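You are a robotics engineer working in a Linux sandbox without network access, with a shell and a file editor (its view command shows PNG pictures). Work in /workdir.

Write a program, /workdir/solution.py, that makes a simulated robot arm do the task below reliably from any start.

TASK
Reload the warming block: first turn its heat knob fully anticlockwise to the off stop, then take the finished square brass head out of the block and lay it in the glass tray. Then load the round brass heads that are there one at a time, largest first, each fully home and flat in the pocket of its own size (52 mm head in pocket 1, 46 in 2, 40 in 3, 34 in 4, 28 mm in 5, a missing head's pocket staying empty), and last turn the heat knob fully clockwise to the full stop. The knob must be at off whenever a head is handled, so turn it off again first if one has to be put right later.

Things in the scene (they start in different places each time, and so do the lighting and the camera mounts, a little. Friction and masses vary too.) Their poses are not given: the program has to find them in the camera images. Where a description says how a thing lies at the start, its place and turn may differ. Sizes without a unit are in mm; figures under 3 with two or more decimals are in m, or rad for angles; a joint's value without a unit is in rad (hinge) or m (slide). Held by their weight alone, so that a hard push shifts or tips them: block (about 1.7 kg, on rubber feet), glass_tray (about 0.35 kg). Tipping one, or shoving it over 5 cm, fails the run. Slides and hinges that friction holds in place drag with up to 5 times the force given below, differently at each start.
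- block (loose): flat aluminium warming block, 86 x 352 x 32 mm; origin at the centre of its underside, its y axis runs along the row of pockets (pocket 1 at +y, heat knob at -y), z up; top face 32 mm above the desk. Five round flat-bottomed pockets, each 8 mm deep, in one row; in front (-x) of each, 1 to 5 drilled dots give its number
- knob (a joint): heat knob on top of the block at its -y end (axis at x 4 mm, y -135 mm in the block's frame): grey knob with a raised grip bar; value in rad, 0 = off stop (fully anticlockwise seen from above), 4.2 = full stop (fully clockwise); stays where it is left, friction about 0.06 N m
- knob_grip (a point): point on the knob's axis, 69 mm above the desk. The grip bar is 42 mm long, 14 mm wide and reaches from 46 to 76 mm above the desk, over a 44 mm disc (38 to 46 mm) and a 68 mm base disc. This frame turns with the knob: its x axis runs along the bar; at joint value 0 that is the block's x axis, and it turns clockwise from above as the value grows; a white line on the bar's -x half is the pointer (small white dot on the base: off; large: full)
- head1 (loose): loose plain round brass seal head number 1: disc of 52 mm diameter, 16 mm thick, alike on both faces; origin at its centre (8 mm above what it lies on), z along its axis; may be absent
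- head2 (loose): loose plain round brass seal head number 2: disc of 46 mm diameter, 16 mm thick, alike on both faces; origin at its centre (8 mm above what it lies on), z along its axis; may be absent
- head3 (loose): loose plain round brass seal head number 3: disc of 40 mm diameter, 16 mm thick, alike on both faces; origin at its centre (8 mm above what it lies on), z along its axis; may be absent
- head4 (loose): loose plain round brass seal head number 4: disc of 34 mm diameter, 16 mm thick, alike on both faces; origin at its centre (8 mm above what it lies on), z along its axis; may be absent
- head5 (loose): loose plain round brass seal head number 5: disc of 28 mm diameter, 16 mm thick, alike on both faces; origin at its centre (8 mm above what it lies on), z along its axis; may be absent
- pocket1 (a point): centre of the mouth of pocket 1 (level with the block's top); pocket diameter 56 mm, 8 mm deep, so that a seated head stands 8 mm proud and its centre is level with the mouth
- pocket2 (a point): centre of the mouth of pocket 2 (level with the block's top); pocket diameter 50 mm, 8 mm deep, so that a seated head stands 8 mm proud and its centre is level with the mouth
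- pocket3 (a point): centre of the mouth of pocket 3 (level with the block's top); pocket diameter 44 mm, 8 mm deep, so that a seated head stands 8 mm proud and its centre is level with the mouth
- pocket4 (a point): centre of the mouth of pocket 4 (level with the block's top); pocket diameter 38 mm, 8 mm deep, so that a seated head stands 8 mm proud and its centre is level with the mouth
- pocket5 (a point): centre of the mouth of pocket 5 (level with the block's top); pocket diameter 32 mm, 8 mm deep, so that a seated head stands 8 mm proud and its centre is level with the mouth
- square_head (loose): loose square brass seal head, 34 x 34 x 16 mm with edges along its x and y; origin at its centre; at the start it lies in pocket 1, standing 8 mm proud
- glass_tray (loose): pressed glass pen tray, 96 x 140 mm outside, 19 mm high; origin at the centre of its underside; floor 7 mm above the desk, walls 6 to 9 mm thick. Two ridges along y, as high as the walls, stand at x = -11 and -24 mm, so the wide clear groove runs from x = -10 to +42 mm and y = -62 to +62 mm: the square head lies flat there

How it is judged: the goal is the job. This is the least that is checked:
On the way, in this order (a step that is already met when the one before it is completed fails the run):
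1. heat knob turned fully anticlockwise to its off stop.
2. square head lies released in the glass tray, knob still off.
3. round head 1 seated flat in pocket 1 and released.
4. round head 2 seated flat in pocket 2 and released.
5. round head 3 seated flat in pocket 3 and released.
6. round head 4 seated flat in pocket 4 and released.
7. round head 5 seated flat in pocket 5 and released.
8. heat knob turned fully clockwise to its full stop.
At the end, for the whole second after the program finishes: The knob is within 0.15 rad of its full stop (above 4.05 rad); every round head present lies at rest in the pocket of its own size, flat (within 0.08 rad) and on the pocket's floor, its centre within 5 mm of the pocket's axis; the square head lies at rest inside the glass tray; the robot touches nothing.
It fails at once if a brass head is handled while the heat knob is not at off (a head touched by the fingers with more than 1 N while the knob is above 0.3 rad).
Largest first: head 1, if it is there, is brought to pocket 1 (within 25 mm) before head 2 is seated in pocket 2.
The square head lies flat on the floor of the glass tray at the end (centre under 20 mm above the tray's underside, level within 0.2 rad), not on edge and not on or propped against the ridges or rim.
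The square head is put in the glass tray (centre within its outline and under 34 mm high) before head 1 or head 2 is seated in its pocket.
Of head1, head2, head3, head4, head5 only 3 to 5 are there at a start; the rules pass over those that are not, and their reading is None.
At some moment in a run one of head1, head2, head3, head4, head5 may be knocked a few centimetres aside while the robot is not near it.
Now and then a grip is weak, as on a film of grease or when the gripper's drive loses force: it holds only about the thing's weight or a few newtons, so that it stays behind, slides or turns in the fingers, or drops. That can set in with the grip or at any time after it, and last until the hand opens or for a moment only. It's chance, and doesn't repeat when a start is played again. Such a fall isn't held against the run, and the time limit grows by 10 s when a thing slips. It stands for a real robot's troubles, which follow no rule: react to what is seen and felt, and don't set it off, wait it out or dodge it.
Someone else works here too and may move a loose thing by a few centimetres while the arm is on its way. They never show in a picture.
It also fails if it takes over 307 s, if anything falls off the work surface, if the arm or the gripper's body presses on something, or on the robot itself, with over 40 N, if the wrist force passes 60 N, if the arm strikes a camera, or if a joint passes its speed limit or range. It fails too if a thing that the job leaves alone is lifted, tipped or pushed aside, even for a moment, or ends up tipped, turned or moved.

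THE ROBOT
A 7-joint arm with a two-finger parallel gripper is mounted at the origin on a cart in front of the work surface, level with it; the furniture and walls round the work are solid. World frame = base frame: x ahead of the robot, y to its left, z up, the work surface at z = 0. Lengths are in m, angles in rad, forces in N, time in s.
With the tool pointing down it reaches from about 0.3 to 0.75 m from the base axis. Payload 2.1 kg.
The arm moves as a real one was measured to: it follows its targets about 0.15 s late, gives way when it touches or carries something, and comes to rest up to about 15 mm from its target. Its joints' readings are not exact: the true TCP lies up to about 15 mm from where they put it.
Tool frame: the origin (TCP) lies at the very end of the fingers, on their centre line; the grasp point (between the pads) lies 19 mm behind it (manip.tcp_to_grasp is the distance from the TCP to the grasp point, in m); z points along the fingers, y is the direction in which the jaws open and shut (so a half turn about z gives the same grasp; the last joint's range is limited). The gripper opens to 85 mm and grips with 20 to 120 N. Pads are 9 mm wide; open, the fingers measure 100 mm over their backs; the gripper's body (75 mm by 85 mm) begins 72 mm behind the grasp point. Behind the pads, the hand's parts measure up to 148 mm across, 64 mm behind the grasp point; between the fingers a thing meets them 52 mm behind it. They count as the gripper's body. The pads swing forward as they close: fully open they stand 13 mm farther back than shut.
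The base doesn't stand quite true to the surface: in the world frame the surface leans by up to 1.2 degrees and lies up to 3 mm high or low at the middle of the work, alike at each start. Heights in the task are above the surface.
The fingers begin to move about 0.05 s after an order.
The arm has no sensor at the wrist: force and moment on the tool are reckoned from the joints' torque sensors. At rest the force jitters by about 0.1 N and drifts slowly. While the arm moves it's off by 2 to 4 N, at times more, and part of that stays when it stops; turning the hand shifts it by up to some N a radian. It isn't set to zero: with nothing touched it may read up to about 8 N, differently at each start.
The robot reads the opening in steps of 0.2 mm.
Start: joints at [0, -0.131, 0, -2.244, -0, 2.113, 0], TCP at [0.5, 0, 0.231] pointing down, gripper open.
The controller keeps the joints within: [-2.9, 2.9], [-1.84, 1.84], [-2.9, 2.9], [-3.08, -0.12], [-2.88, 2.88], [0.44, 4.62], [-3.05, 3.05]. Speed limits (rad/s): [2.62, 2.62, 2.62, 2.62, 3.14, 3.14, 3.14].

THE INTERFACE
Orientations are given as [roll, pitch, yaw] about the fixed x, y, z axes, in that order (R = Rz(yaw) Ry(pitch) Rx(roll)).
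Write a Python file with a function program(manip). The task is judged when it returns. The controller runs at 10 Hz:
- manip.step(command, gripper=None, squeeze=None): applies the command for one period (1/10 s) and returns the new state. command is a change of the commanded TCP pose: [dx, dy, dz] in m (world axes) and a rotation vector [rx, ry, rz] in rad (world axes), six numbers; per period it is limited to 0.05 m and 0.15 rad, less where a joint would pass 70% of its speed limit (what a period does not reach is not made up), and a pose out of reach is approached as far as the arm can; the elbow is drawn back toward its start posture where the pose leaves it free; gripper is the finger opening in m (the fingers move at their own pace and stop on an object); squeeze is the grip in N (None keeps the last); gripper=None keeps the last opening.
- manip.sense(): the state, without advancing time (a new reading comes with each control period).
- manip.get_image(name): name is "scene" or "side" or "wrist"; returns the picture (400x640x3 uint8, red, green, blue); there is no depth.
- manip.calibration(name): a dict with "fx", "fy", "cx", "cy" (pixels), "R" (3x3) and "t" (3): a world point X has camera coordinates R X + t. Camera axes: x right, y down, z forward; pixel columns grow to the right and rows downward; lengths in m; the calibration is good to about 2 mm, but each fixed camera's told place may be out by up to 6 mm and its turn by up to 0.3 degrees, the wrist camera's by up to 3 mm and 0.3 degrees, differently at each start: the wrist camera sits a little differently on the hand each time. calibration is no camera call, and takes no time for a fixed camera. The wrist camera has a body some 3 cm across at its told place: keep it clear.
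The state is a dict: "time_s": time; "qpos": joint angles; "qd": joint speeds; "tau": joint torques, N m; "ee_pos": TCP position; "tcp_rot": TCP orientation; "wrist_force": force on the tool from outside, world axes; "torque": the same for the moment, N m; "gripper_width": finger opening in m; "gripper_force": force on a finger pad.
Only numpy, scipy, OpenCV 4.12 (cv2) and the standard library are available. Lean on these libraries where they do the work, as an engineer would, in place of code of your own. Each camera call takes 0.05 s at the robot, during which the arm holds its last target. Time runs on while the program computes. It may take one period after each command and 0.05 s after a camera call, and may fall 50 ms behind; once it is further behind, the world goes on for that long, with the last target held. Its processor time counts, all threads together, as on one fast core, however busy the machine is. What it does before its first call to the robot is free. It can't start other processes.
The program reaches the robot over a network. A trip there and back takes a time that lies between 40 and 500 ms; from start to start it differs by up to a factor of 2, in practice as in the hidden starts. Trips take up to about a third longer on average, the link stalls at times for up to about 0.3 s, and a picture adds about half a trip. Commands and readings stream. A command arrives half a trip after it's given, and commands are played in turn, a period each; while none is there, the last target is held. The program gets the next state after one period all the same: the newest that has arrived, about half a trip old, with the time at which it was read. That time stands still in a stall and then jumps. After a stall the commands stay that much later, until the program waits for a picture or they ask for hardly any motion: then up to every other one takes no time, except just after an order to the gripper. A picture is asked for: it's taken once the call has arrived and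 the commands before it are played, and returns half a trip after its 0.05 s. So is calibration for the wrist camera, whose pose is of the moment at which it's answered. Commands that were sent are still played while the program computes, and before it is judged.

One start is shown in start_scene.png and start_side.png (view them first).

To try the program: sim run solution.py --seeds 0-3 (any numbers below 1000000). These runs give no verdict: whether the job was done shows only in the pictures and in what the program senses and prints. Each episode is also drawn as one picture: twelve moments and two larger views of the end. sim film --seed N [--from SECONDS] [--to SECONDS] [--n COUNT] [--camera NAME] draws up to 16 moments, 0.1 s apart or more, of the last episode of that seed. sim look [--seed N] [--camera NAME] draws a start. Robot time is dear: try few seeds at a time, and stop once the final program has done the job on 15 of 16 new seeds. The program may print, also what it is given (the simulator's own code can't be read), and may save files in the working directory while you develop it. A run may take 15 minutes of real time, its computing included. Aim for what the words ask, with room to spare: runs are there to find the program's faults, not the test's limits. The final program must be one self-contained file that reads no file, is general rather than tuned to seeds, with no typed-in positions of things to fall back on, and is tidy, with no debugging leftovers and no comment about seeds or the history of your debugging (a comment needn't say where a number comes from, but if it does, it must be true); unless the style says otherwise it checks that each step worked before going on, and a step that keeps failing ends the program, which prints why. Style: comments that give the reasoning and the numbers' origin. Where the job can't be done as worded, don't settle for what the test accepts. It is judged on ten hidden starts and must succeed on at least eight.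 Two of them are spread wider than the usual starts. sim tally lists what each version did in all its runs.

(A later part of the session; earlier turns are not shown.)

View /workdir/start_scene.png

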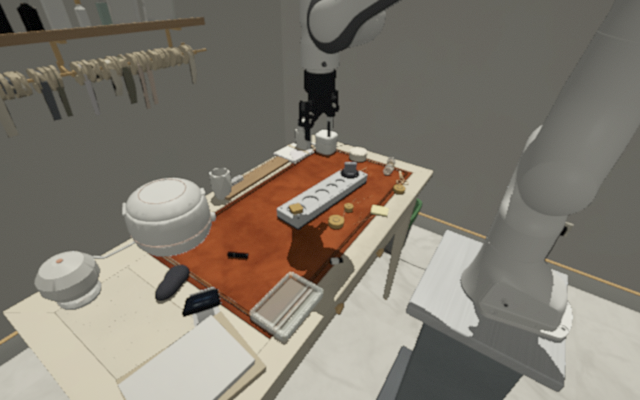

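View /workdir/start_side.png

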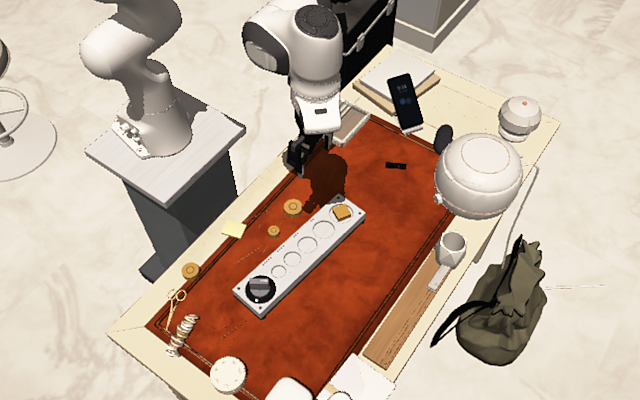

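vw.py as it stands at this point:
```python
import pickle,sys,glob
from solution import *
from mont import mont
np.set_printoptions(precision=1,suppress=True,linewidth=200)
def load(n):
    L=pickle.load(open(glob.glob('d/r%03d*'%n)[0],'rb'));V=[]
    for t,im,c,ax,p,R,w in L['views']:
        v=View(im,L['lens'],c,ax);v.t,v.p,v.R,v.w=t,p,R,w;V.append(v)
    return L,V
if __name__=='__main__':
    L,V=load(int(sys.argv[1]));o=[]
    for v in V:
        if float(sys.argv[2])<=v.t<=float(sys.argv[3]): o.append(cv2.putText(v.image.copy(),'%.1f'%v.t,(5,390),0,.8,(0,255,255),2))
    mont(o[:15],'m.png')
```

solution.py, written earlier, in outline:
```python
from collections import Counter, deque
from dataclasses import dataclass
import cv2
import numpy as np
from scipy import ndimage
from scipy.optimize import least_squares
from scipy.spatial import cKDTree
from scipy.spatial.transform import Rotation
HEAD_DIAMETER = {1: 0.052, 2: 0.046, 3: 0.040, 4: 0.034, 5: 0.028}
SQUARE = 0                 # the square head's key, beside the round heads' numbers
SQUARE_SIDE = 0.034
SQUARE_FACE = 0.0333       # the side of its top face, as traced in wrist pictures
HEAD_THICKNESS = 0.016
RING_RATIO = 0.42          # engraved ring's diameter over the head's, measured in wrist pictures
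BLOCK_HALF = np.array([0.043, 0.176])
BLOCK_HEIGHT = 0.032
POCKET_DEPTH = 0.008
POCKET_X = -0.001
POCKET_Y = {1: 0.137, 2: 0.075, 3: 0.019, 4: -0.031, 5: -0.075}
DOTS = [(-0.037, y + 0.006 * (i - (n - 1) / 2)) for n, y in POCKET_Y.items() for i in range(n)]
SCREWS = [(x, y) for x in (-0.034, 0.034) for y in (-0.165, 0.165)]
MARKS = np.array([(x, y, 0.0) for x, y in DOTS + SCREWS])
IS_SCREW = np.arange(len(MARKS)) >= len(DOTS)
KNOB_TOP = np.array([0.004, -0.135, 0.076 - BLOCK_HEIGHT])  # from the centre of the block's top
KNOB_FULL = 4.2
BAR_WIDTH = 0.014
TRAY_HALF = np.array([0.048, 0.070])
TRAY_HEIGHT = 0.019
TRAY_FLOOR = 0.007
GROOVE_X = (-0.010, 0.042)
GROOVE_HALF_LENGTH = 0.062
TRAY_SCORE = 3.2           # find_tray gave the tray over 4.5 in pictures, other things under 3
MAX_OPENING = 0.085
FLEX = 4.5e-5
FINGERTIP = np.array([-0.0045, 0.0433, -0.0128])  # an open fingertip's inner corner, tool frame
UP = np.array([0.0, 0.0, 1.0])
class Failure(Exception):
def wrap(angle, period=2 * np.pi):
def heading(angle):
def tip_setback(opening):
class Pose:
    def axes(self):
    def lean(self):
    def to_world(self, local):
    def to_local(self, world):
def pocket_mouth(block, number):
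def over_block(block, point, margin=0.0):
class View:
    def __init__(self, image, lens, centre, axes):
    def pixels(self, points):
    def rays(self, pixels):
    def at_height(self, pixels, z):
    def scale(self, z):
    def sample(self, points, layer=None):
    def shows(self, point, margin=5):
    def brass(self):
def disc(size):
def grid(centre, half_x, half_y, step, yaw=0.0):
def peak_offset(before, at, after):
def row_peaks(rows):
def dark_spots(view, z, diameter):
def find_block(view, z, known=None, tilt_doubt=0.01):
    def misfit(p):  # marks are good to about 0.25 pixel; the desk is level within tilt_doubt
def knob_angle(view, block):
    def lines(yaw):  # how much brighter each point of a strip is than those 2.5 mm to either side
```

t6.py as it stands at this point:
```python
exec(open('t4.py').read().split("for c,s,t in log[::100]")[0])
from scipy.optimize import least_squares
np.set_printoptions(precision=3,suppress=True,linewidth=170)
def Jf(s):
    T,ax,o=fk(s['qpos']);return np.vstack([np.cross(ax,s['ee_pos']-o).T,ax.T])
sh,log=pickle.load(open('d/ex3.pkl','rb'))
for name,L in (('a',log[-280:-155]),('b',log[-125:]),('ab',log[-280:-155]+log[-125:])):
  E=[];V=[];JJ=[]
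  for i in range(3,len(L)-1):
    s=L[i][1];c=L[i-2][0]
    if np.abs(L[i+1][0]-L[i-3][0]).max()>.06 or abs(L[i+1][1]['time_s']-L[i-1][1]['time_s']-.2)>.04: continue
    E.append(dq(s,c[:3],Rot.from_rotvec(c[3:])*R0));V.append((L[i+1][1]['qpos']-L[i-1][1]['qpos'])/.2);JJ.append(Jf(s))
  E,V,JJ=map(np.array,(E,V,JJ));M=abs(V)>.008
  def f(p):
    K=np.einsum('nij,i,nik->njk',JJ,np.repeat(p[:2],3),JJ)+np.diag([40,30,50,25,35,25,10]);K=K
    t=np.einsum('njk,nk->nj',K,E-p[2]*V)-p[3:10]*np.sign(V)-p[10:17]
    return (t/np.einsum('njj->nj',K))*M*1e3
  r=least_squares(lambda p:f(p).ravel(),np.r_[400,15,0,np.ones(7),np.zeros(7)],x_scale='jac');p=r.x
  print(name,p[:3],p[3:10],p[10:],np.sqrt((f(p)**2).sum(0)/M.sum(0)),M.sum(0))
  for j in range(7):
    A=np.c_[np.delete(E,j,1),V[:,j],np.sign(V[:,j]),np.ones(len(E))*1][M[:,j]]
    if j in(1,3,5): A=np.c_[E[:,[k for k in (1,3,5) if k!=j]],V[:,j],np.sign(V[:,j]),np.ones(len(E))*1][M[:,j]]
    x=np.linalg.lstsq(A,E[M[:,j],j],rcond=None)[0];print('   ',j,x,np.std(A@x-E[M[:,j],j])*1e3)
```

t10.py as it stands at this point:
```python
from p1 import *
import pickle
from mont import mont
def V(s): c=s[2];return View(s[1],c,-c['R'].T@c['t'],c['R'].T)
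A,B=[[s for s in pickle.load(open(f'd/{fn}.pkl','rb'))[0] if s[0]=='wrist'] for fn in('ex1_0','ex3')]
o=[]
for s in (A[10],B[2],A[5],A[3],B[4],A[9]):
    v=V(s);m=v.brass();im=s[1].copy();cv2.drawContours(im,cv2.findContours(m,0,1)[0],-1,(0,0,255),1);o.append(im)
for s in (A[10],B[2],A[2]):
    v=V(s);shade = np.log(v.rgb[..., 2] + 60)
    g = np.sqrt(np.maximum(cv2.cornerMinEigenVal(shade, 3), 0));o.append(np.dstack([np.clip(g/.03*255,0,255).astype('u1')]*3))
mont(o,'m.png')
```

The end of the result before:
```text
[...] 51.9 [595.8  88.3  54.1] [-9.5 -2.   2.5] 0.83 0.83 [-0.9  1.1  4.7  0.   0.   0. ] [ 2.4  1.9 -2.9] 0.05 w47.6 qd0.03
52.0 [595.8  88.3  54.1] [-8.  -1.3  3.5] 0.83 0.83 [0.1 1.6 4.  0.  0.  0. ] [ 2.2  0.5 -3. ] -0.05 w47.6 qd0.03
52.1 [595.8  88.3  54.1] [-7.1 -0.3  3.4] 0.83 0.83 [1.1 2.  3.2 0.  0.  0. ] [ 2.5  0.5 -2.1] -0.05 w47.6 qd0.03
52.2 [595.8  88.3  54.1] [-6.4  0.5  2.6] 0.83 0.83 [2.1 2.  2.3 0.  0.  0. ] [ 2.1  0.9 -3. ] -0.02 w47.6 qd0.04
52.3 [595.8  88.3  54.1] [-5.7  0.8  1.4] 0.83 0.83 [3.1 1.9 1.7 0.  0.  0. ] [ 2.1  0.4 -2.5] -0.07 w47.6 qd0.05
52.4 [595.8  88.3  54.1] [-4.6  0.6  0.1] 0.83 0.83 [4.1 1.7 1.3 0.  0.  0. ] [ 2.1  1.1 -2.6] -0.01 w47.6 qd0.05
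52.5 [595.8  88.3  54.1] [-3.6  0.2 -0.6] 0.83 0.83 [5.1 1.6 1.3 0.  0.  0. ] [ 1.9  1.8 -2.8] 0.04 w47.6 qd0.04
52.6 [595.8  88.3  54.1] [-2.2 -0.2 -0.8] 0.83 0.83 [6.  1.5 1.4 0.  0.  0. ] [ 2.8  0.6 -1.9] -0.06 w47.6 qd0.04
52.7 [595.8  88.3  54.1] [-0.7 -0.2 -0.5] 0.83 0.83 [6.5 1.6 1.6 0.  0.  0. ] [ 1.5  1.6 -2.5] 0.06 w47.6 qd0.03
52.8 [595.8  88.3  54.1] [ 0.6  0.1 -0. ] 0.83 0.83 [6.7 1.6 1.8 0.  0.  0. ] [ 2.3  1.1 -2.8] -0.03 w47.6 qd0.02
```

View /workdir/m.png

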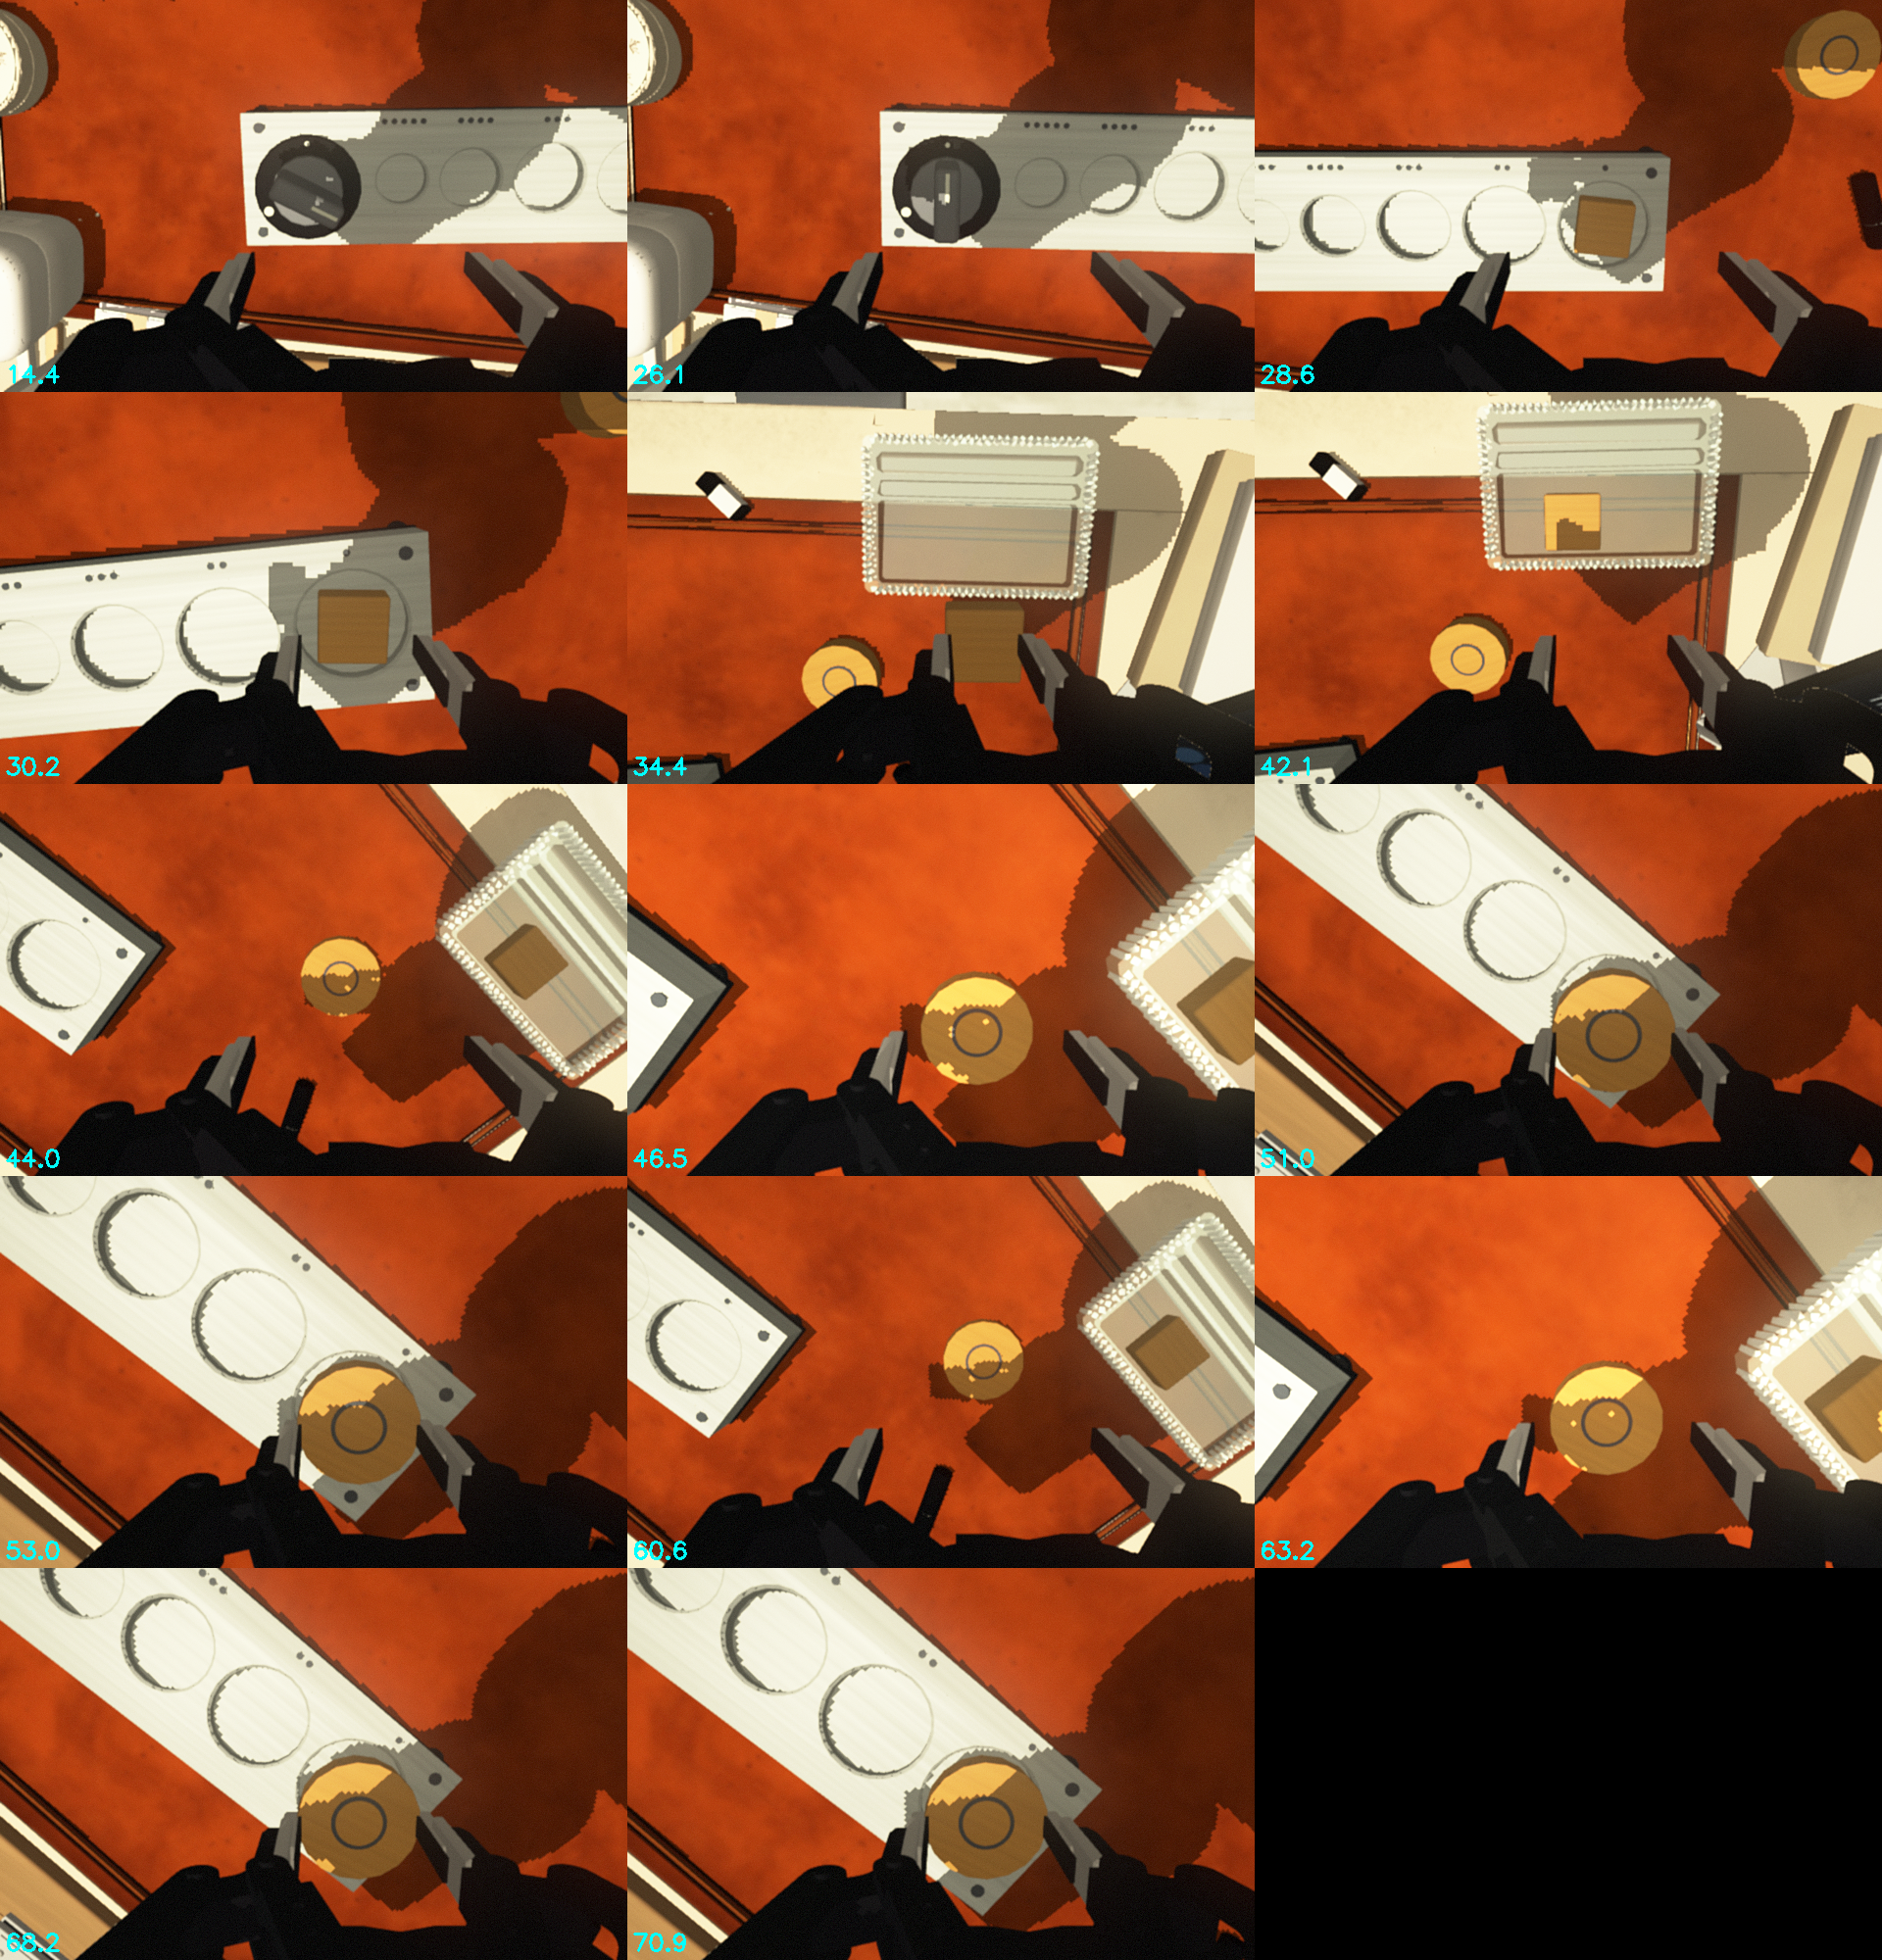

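```bash
cd /workdir; which gcc cc clang; python3 -c "import numba" ; cat > t12.py <<'E'
from vw import *
L,V=load(1)
for v in V:
    if 50<v.t<72:
        m=v.brass()
        for px,sz in brass_blobs(v,m):
            tr=trace_round_head(v,px,sz,v.p[2]+.008);print(v.t,px,sz,v.pixels(v.p),tr and (len(tr[0]),len(tr[1]),tr[3]),tr and fit_round_head(v,tr,lambda p:v.p[2]+.008))
E
python3 t12.py
cat > t13.py <<'E'
exec(open('t4.py').read().split("sh,log=")[0])
import glob
from scipy.optimize import least_squares
np.set_printoptions(precision=3,suppress=True,linewidth=170)
L=pickle.load(open(glob.glob('d/r001*')[0],'rb'));T=L['ticks']
lev=Rot.from_rotvec([.0226,.0355,0]);D=Rot.from_euler('x',np.pi)
C=[];S=[t[3] for t in T]
for i,(g,y,tr,s) in enumerate(T):
    p=g+tr[:3]
    if i>4 and not np.allclose(tr,T[i-1][2]): p=p+(tr-T[i-1][2])[:3]/.25*.3
    C.append((p,lev.inv()*Rot.from_euler('z',y)*D))
rows=[]
for i in range(140,len(T)-2):
    t=[S[k]['time_s'] for k in range(i-6,i+2)]
    if np.abs(np.diff(t)-.1).max()>.025 or S[i]['gripper_width']<.055: continue
    s=S[i];Tm,ax,o=fk(s['qpos']);J=np.vstack([np.cross(ax,s['ee_pos']-o).T,ax.T])
    rows.append((J,dq(s,*C[i-1]),dq(s,*C[i-2]),s['qd'],(S[i+1]['qd']-S[i-1]['qd'])/.2,s['qpos'],s['tau']))
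J,E1,E2,V,A,Q,TAU=map(np.array,zip(*rows));M=(abs(V)>.012)&(abs(V).max(1)<.5)[:,None];print(len(J),M.sum(0))
def f(p):
    K=np.einsum('nij,i,nik->njk',J,np.repeat(p[:2],3),J)+np.diag([40,30,50,25,35,25,10])
    t=np.einsum('njk,nk->nj',K,E1*p[2]+E2*(1-p[2])-p[3]*V-p[4]*A)-p[5:12]*np.sign(V)-p[12:19]-p[19:26]*V
    return t*M
for fix in (1,0):
  r=least_squares(lambda p:np.r_[f(p).ravel(),fix*(p[:2]-[400,15])*100],np.r_[400,15,.5,.1,0,np.ones(7),np.zeros(14)],x_scale='jac',loss='soft_l1',f_scale=.2);p=r.x
  print(p[:5],'\nf',p[5:12],'\nb',p[12:19],'\nd',p[19:],'\nres',np.sqrt((f(p)**2).sum(0)/M.sum(0)))
E
python3 t13.py
```

```text
50.9917 [366. 253.] 59.32971954345703 [363.2 256.3] (72, 72, np.float64(0.026241782010690103)) (1, Pose(top=array([0.6, 0.1, 0.1]), yaw=0.0, tilt=(np.float64(-0.0010941596277078646), np.float64(-0.021454240043515756))))
50.9917 [  0. 314.] 38.230995178222656 [363.2 256.3] None None
50.9917 [ 69. 356.] 31.680744171142578 [363.2 256.3] None None
52.95 [  0. 399.] 66.15705108642578 [363.2 256.3] None None
52.95 [366. 253.] 59.18138885498047 [363.2 256.3] (72, 72, np.float64(0.026228856022135434)) None
60.5917 [363. 187.] 39.69640350341797 [363.2 256.3] (72, 72, np.float64(0.016296196233214384)) (4, Pose(top=array([0.5, 0.2, 0.1]), yaw=0.0, tilt=(np.float64(0.0002897934832675899), np.float64(-0.009841438208858393))))
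60.5917 [551. 180.] 28.75664520263672 [363.2 256.3] None None
63.25 [358. 247.] 55.76141357421875 [363.2 256.3] (72, 72, np.float64(0.024081148236841363)) (2, Pose(top=array([0.5, 0.2, 0. ]), yaw=0.0, tilt=(np.float64(0.006988664987329016), np.float64(-0.00011512552197379579))))
63.25 [633. 235.] 47.20426940917969 [363.2 256.3] None None
68.2 [366. 256.] 58.962398529052734 [363.2 256.3] (72, 72, np.float64(0.026120663298278616)) (1, Pose(top=array([0.6, 0.1, 0.1]), yaw=0.0, tilt=(np.float64(-0.005641872811168276), np.float64(-0.041930401637421115))))
68.2 [  0. 315.] 36.099273681640625 [363.2 256.3] None None
68.2 [ 53. 343.] 31.70895767211914 [363.2 256.3] None None
70.8667 [  0. 399.] 63.74127960205078 [363.2 256.3] None None
70.8667 [366. 256.] 58.79213333129883 [363.2 256.3] (72, 72, np.float64(0.026264182868211784)) None
275 [ 40 158  42 100  33 129  46]
[400.     15.      0.48    0.021   0.011] 
f [-0.146  0.37  -0.714  0.681 -0.066  1.523  0.416] 
b [ 0.189 -0.861  0.151  0.704  0.281 -0.238  0.074] 
d [ 8.575  6.886  3.326 12.267  2.783  1.379  3.127] 
res [0.601 0.733 1.202 0.713 0.384 0.198 0.178]
[-33.466  -5.047   0.391   0.078   0.01 ] 
f [-0.531  0.565 -0.184  0.15   0.064  0.469  0.11 ] 
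b [ 0.12  -0.221 -0.001 -0.159  0.076 -0.178  0.017] 
d [ 4.919 -0.306 -0.459  0.429 -2.501  0.738  0.272] 
res [0.218 0.191 0.147 0.16  0.266 0.2   0.087]
which: no gcc in (/usr/local/sbin:/usr/local/bin:/usr/sbin:/usr/bin:/sbin:/bin)
which: no cc in (/usr/local/sbin:/usr/local/bin:/usr/sbin:/usr/bin:/sbin:/bin)
which: no clang in (/usr/local/sbin:/usr/local/bin:/usr/sbin:/usr/bin:/sbin:/bin)
Traceback (most recent call last):
  File "<string>", line 1, in <module>
    import numba
ModuleNotFoundError: No module named 'numba'
```

```bash
cd /workdir; cat > dyn.py <<'E'
exec(open('t4.py').read().split("sh,log=")[0])
np.set_printoptions(precision=3,suppress=True,linewidth=170)
MS=[(2,3.2,-.06),(3,3.6,0.),(4,1.2,-.1),(5,1.7,0),(6,1.9,.15)]
def JM(q):
    T,ax,o=fk(q);p=T[:3,3]+.2984*T[:3,2];J=np.vstack([np.cross(ax,p-o).T,ax.T]);M=np.zeros((7,7))
    for k,m,d in MS:
        c=o[k]+d*ax[k];Jv=np.cross(ax,c-o).T*(np.arange(7)<=k);M+=m*Jv.T@Jv
    return J,M,p,T[:3,:3]
KQ=np.diag([40,30,50,25,35,25,10.]);DQ=np.diag([4,6,5,5,3,2,1.])
def mats(P,J,M):  # P (...,n)
    JJ=np.swapaxes(J[...,:3,:],-1,-2)@J[...,:3,:];JR=np.swapaxes(J[...,3:,:],-1,-2)@J[...,3:,:]
    g=lambda i:P[...,i,None,None]
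    return 400*g(0)*JJ+15*g(1)*JR+KQ, 37*g(2)*JJ+2*g(3)*JR+DQ*g(4), M*g(5)+np.eye(7)*g(6)
def step(q,v,qc,K,D,M,f,b,dt):
    A=M+dt*D+dt*dt*K;r=(M@v[...,None])[...,0]+dt*((K@(qc-q)[...,None])[...,0]-b);v=v.copy()
    for it in range(5):
        for j in range(7):
            a=r[...,j]-(A[...,j,:]*v).sum(-1)+A[...,j,j]*v[...,j];v[...,j]=np.sign(a)*np.maximum(abs(a)-dt*f[...,j],0)/A[...,j,j]
    return q+dt*v,v
E
cat > t14.py <<'E'
from dyn import *
import glob
from scipy.optimize import least_squares
L=pickle.load(open(glob.glob('d/r001*')[0],'rb'));T=L['ticks']
lev=Rot.from_rotvec([.0226,.0355,0]);Dn=Rot.from_euler('x',np.pi)
C=[];S=[t[3] for t in T]
for i,(g,y,tr,s) in enumerate(T):
    p=g+tr[:3]
    if i>4: p=p+(tr-T[i-1][2])[:3]/.25*.3
    C.append((p,lev.inv()*Rot.from_euler('z',y)*Dn))
sets=[(C,S,140,lambda s:s['gripper_width']>.055)]
for fn in('ex2','ex3'):
    lg=pickle.load(open(f'd/{fn}.pkl','rb'))[1];sets.append(([(l[0][:3],Rot.from_rotvec(l[0][3:])*Dn) for l in lg],[l[1] for l in lg],5,lambda s:s['wrist_force'][2]<4))
N=14;segs=[]
for C,S,i,ok in sets:
    while i<len(S)-N-1:
        t=[S[k]['time_s'] for k in range(i,i+N+1)]
        if np.abs(np.diff(t)-.1).max()>.035 or not all(map(ok,S[i:i+N])) or max(abs(s['qd']).max() for s in S[i:i+N])>.4: i+=1;continue
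        qc=[S[k]['qpos']+dq(S[k],*C[k]) for k in range(i-3,i+N)]
        segs.append((qc,[s['qpos'] for s in S[i:i+N+1]],S[i]['qd'],*JM(S[i+N//2]['qpos'])[:2]));i+=N//2
QC,Q,V0,J,M=map(np.array,zip(*segs));print(len(segs))
def res(P):
    P=P[:,None];K,D,Mm=mats(P,J,M);q=np.tile(Q[:,0],(len(P),1,1));v=np.tile(V0,(len(P),1,1));R=[]
    for k in range(N):
        for s in range(4):
            u=np.clip(3+k+(s+.5)/4-P[...,7],0,N+2-1e-6)[:,0];i=u.astype(int);w=(u-i)[:,None,None]
            qc=np.swapaxes(QC[:,i],0,1)*(1-w)+np.swapaxes(QC[:,i+1],0,1)*w
            q,v=step(q,v,qc,K,D,Mm,P[...,8:15],P[...,15:22],.025)
        R.append((J@(q-Q[:,k+1])[...,None])[...,0]*[1e3,1e3,1e3,200,200,100])
    return np.stack(R,1).reshape(len(P),-1)
p0=np.r_[1,1,1,1,1,1,.2,1,.35,.7,.35,1.1,.9,1.2,.45,0,-1,0,.3,0,0,0]
def jac(p):
    R=res(np.vstack([p+np.eye(22)*.03,p-np.eye(22)*.03]));return np.vstack([((R[:22]-R[22:])/.06).T,np.eye(22)*5])
r=least_squares(lambda p:np.r_[res(p[None])[0],(p-p0)*5],p0,jac,loss='soft_l1',max_nfev=20);p=r.x
print(p[:8],p[8:15],p[15:],np.sqrt((res(p0[None]).reshape(-1,6)**2).mean(0)),np.sqrt((res(p[None]).reshape(-1,6)**2).mean(0)));np.save('d/P.npy',p)
E
time python3 t14.py
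cat > t15.py <<'E'
from vw import *
import solution
L,V=load(1);o=[]
for v in V:
    if 46<v.t<54 or 70<v.t<72:
        m=v.brass()
        for px,sz in brass_blobs(v,m):
            tr=trace_round_head(v,px,sz,v.p[2]+.008)
            if tr:
                im=cv2.resize(v.image[160:350,270:460],None,fx=4,fy=4,interpolation=cv2.INTER_CUBIC)
                for p in np.vstack(tr[:2]): cv2.circle(im,tuple(((p-[270,160]+.5)*4).astype(int)),2,(0,0,255),-1)
                o.append(im)
mont(o,'m.png',2)
E
python3 t15.py
```

View /workdir/m.png

```text
80
[0.533 0.143 0.017 0.533 0.934 0.513 0.235 1.519] [0.238 0.483 0.376 0.641 0.905 1.056 0.321] [-0.015 -0.677 -0.018  0.184 -0.058 -0.14   0.03 ] [1.986 1.285 1.573 0.464 0.7   0.43 ] [1.135 0.896 1.377 0.387 0.419 0.453]

real	0m5.315s
user	0m9.620s
sys	0m0.120s
```

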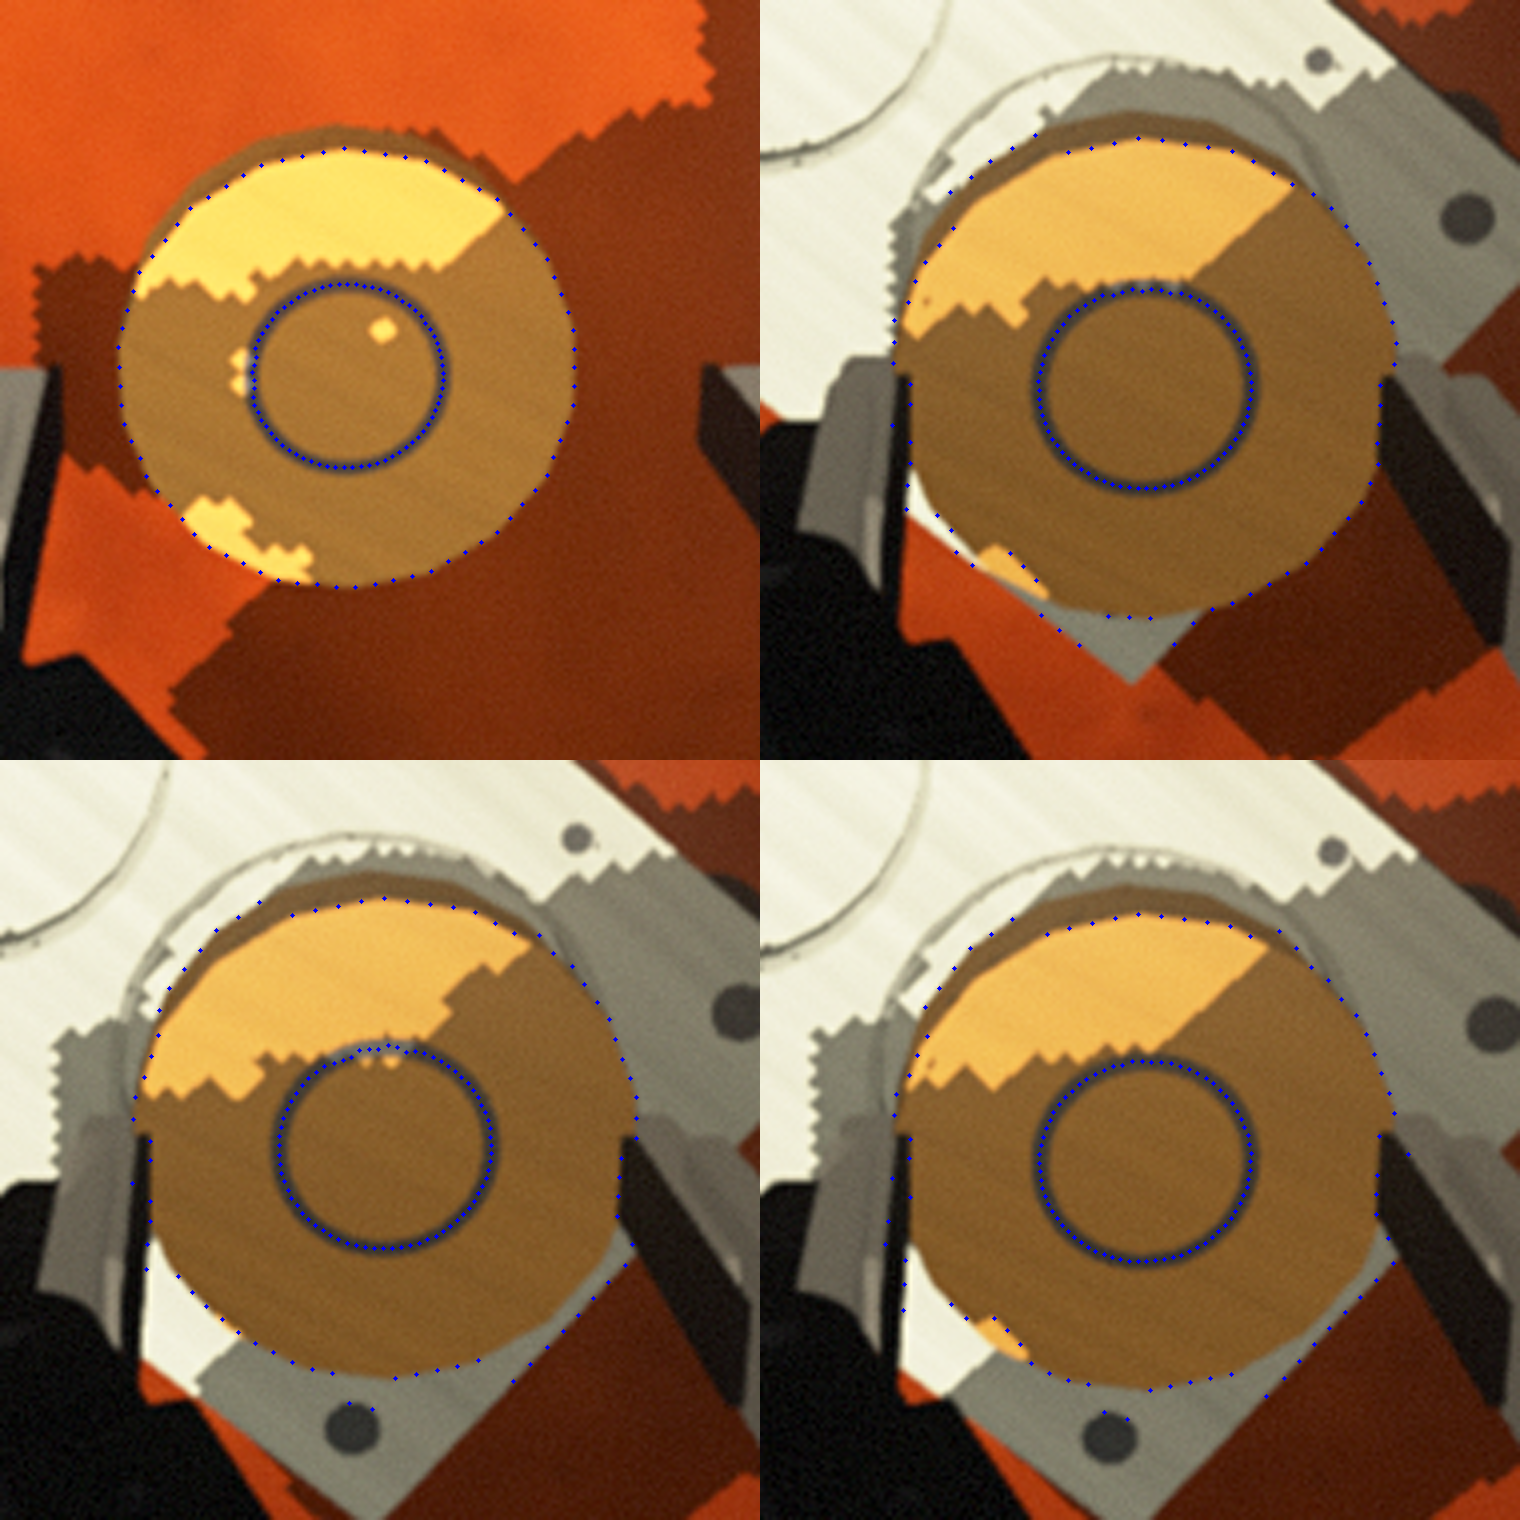

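```bash
cd /workdir; cat > t16.py <<'E'
from dyn import *
np.set_printoptions(precision=1,suppress=True,linewidth=200)
Pf=np.load('d/P.npy');p0=np.r_[1,1,1,1,1,1,.2,1.4,.35,.7,.35,1.1,.9,1.2,.45,0,-1,0,.3,0,0,0]
Qs=[np.array([-.03,.45,.03,-2.0,0,2.45,0]),np.array([-.2,.1,-.2,-2.6,0,2.7,-.4]),np.array([.1,.6,.1,-1.7,0,2.3,.2]),np.array([.3,.3,.1,-2.3,0,2.6,.2])]
n=96;rng=np.random.default_rng(0)
J,M=map(np.array,zip(*[JM(Qs[i%4])[:2] for i in range(n)]));Ji=np.linalg.pinv(J)
w=rng.uniform(0,.6,(n,1));P=Pf*(1-w)+p0*w;P[:,8:15]*=rng.uniform(.8,1.2,(n,7));P[:,15:]*=rng.uniform(.6,1.4,(n,7))
K,D,Mm=mats(P,J,M);Kh=mats(Pf*.8+p0*.2,J,M)[0];F=(Pf*.8+p0*.2)[8:15];G=J@np.linalg.inv(Kh)
if __name__=='__main__': print(F*100,(Pf*.8+p0*.2)[:2]*[400,15])
def seg(a,b,N): return [a+(b-a)*(3*u*u-2*u**3) for u in np.linspace(0,1,N+1)[1:]]
z=np.zeros((n,6));a=z.copy();an=rng.uniform(0,6.3,n);a[:,0]=.15*np.cos(an);a[:,1]=.15*np.sin(an)
b=a+[0,0,-.04,0,0,0];b[:,:2]+=rng.uniform(-.004,.004,(n,2));c=b+[0,0,-.02,0,0,0];c[:,:2]+=rng.uniform(-.0015,.0015,(n,2))
d=c.copy();d[:,:2]+=rng.uniform(-.0015,.0015,(n,2))
ref=seg(z,a,12)+[a]*7+seg(a,b,8)+[b]*10+seg(b,c,7)+[c]*10+[d]*8+[d+[0,0,-.0016*k,0,0,0] for k in range(1,12)]
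mv=lambda A,x:(A@x[...,None])[...,0]
def run(ki,kp,kf,eps,lag=4,mode=0,extra=0,gate=.025):
    q=np.zeros((n,7));v=q.copy();x=z.copy();cq=[z]*5;I=z.copy();E=[];m=np.array([1,1,1,0,0,0]);s=q.copy();xp=x
    for i,r in enumerate(ref):
        old=ref[i-lag] if i>=lag else z;e=np.clip(old-x,-.004,.004)*m
        e*=(np.linalg.norm(r-old,axis=1)<gate)[:,None]
        I+=ki*e
        if mode==0: s=np.clip(mv(Ji,r-x)/eps,-1,1)
        if mode==1: s=np.clip(mv(Ji,(r-x)*m)/eps,-1,1)
        if mode==2: s=np.clip(s+mv(Ji,r-(ref[i-1] if i else z))/eps,-1,1)
        if mode==3: s=np.clip(s+mv(Ji,r-(ref[i-1] if i else z)+ki*e)/eps,-1,1)
        cq.append(r+I+kp*e+kf*mv(G,F*s))
        for k in range(4):
            u=(k+.5)/4-Pf[7]-extra;i0=int(np.floor(u));w=u-i0
            qc=mv(Ji,cq[-1+i0]*(1-w)+cq[min(-1,i0)]*w)
            q,v=step(q,v,qc,K,D,Mm,P[:,8:15],P[:,15:],.025)
        x=mv(J,q);E.append(np.c_[np.linalg.norm((x-r)[:,:2],axis=1),abs(x-r)[:,2],np.linalg.norm((x-r)[:,3:5],axis=1)])
    return np.percentile(np.array(E)*1e3,85,axis=1)
def show(*a,**k):
    E=run(*a,**k);print(a,k,'xy mv',E[23:30,0].max().round(1),'st',E[[31,34,36],0],'dn',E[38:46,0].max().round(1),E[[47,50,53],0],'cor',E[61,0].round(1),'ins',E[65:,0].max().round(1),'z',E[[31,36,47,50,53],1],'rot',E[53,2].round())
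if __name__=='__main__':
  show(.25,.3,0,1)
  for mode in (0,1,2,3):
    for kf in (.7,1.):
      for eps in (.002,.005):
        for ki,kp in((.12,.2),(.22,.3)): show(ki,kp,kf,eps,mode=mode)
E
time python3 t16.py
```

```text
[ 26.   52.7  37.1  73.3  90.4 108.5  34.7] [250.6   4.7]
(0.25, 0.3, 0, 1) {} xy mv 8.2 st [2.6 1.6 1.2] dn 1.2 [0.9 0.6 0.6] cor 1.5 ins 0.6 z [5.8 1.  3.8 0.9 0.1] rot 24.0
(0.12, 0.2, 0.7, 0.002) {'mode': 0} xy mv 3.8 st [1.4 1.3 1.2] dn 1.7 [1.1 1.  0.9] cor 0.9 ins 0.7 z [1.7 1.4 2.2 2.2 1.9] rot 8.0
(0.22, 0.3, 0.7, 0.002) {'mode': 0} xy mv 3.7 st [1.5 1.1 1. ] dn 1.3 [0.7 0.6 0.5] cor 0.9 ins 0.5 z [3.4 1.7 3.4 1.6 1.3] rot 8.0
(0.12, 0.2, 0.7, 0.005) {'mode': 0} xy mv 3.8 st [1.5 1.3 1.3] dn 1.7 [1.  0.8 0.8] cor 1.1 ins 0.7 z [1.7 1.5 2.3 2.2 2.2] rot 8.0
(0.22, 0.3, 0.7, 0.005) {'mode': 0} xy mv 3.8 st [1.4 1.2 1.1] dn 1.3 [0.7 0.5 0.4] cor 0.9 ins 0.6 z [3.5 1.9 3.4 2.2 1.1] rot 8.0
(0.12, 0.2, 1.0, 0.002) {'mode': 0} xy mv 2.3 st [1.2 1.  0.8] dn 1.3 [0.8 0.7 0.7] cor 0.8 ins 0.6 z [2.1 0.8 1.9 1.9 1.4] rot 4.0
(0.22, 0.3, 1.0, 0.002) {'mode': 0} xy mv 3.1 st [1.5 1.  0.8] dn 1.4 [0.7 0.6 0.6] cor 0.8 ins 0.7 z [3.  1.1 3.3 1.5 0.7] rot 3.0
(0.12, 0.2, 1.0, 0.005) {'mode': 0} xy mv 2.1 st [1.6 1.3 1.2] dn 1.4 [0.9 0.9 0.8] cor 0.9 ins 0.8 z [1.4 1.2 2.  1.9 1.8] rot 4.0
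(0.22, 0.3, 1.0, 0.005) {'mode': 0} xy mv 2.5 st [1.5 1.1 1. ] dn 1.3 [0.8 0.8 0.9] cor 1.0 ins 0.7 z [2.3 1.5 3.3 1.8 1.2] rot 4.0
(0.12, 0.2, 0.7, 0.002) {'mode': 1} xy mv 3.5 st [1.2 1.1 0.9] dn 1.4 [0.5 0.5 0.5] cor 0.9 ins 0.6 z [1.6 1.2 2.4 2.2 1.7] rot 11.0
(0.22, 0.3, 0.7, 0.002) {'mode': 1} xy mv 3.6 st [1.3 0.8 0.7] dn 1.3 [0.5 0.5 0.5] cor 0.8 ins 0.6 z [3.2 1.5 3.4 1.5 0.5] rot 11.0
(0.12, 0.2, 0.7, 0.005) {'mode': 1} xy mv 3.5 st [1.2 1.1 1. ] dn 1.2 [0.7 0.7 0.9] cor 1.0 ins 0.7 z [1.7 1.3 2.3 2.3 2.1] rot 13.0
(0.22, 0.3, 0.7, 0.005) {'mode': 1} xy mv 3.3 st [1.4 0.9 0.8] dn 1.2 [0.8 0.7 0.7] cor 0.9 ins 0.9 z [3.4 1.6 3.3 1.7 1. ] rot 14.0
(0.12, 0.2, 1.0, 0.002) {'mode': 1} xy mv 2.1 st [1.7 1.  1.2] dn 1.2 [0.5 0.5 0.5] cor 0.6 ins 0.7 z [2.  1.  1.9 1.8 1.4] rot 6.0
(0.22, 0.3, 1.0, 0.002) {'mode': 1} xy mv 2.6 st [1.7 1.  0.8] dn 1.3 [0.5 0.4 0.4] cor 0.7 ins 0.9 z [3.2 1.1 3.3 1.4 0.5] rot 6.0
(0.12, 0.2, 1.0, 0.005) {'mode': 1} xy mv 2.0 st [1.8 0.9 0.8] dn 1.2 [0.8 0.8 0.8] cor 0.9 ins 0.8 z [1.3 0.8 2.  2.  1.8] rot 9.0
(0.22, 0.3, 1.0, 0.005) {'mode': 1} xy mv 2.1 st [1.8 0.9 0.8] dn 1.3 [0.8 0.7 0.8] cor 0.9 ins 1.1 z [2.3 1.2 3.2 1.8 1.1] rot 9.0
(0.12, 0.2, 0.7, 0.002) {'mode': 2} xy mv 3.9 st [1.8 1.7 1.6] dn 1.4 [0.7 0.7 0.6] cor 1.0 ins 0.5 z [1.7 1.4 2.6 2.5 1.8] rot 9.0
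(0.22, 0.3, 0.7, 0.002) {'mode': 2} xy mv 3.9 st [1.6 1.3 1. ] dn 1.1 [0.8 0.6 0.5] cor 1.0 ins 0.5 z [4.  1.5 3.4 1.4 0.4] rot 9.0
(0.12, 0.2, 0.7, 0.005) {'mode': 2} xy mv 3.7 st [1.7 1.4 1.4] dn 1.5 [0.7 0.6 0.5] cor 1.1 ins 0.5 z [1.9 1.4 2.6 2.5 1.9] rot 9.0
(0.22, 0.3, 0.7, 0.005) {'mode': 2} xy mv 3.6 st [1.6 1.3 1. ] dn 1.1 [0.7 0.5 0.4] cor 1.2 ins 0.5 z [4.1 1.5 3.5 1.4 0.4] rot 10.0
(0.12, 0.2, 1.0, 0.002) {'mode': 2} xy mv 2.8 st [2.2 2.1 2. ] dn 1.9 [1.2 1.  1. ] cor 1.2 ins 0.8 z [1.7 1.6 2.8 2.6 1.9] rot 6.0
(0.22, 0.3, 1.0, 0.002) {'mode': 2} xy mv 3.0 st [2.2 1.8 1.8] dn 1.7 [1.3 1.1 0.9] cor 1.2 ins 0.7 z [3.2 1.4 3.5 1.7 0.4] rot 6.0
(0.12, 0.2, 1.0, 0.005) {'mode': 2} xy mv 2.7 st [2.  1.9 1.8] dn 1.8 [0.9 0.8 0.7] cor 1.1 ins 0.5 z [1.9 1.7 2.8 2.6 1.9] rot 6.0
(0.22, 0.3, 1.0, 0.005) {'mode': 2} xy mv 3.0 st [1.9 1.5 1.3] dn 1.3 [1.  0.8 0.6] cor 1.0 ins 0.5 z [3.  1.4 3.4 1.8 0.4] rot 7.0
(0.12, 0.2, 0.7, 0.002) {'mode': 3} xy mv 3.3 st [1.5 1.2 1.1] dn 1.3 [0.8 0.7 0.5] cor 0.9 ins 0.4 z [2.2 1.4 2.6 2.4 1.5] rot 10.0
(0.22, 0.3, 0.7, 0.002) {'mode': 3} xy mv 3.2 st [1.9 1.  0.7] dn 1.1 [0.6 0.4 0.4] cor 0.9 ins 0.5 z [3.7 1.4 3.6 1.1 0.2] rot 10.0
(0.12, 0.2, 0.7, 0.005) {'mode': 3} xy mv 3.5 st [1.6 1.3 1.1] dn 1.3 [0.8 0.6 0.5] cor 1.0 ins 0.5 z [2.2 1.5 2.8 2.4 1.6] rot 10.0
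(0.22, 0.3, 0.7, 0.005) {'mode': 3} xy mv 3.3 st [2.  0.8 0.6] dn 1.1 [0.9 0.5 0.3] cor 0.9 ins 0.5 z [3.8 1.7 3.5 1.3 0.3] rot 10.0
(0.12, 0.2, 1.0, 0.002) {'mode': 3} xy mv 2.2 st [2.2 1.4 1.2] dn 1.5 [1.1 0.7 0.5] cor 0.6 ins 0.4 z [0.8 1.3 2.5 2.1 1.4] rot 5.0
(0.22, 0.3, 1.0, 0.002) {'mode': 3} xy mv 2.3 st [2.  1.7 1.3] dn 1.3 [0.8 0.5 0.5] cor 0.6 ins 0.7 z [3.3 1.3 3.6 1.1 0.3] rot 5.0
(0.12, 0.2, 1.0, 0.005) {'mode': 3} xy mv 2.6 st [1.8 1.7 1.6] dn 1.6 [1.4 1.  0.6] cor 0.9 ins 0.4 z [1.7 0.9 2.5 2.4 1.6] rot 6.0
(0.22, 0.3, 1.0, 0.005) {'mode': 3} xy mv 2.6 st [2.5 1.6 1.5] dn 1.4 [1.1 0.5 0.5] cor 0.8 ins 0.6 z [2.2 1.5 3.6 1.6 0.4] rot 6.0

real	0m5.579s
user	0m5.989s
sys	0m0.058s
```

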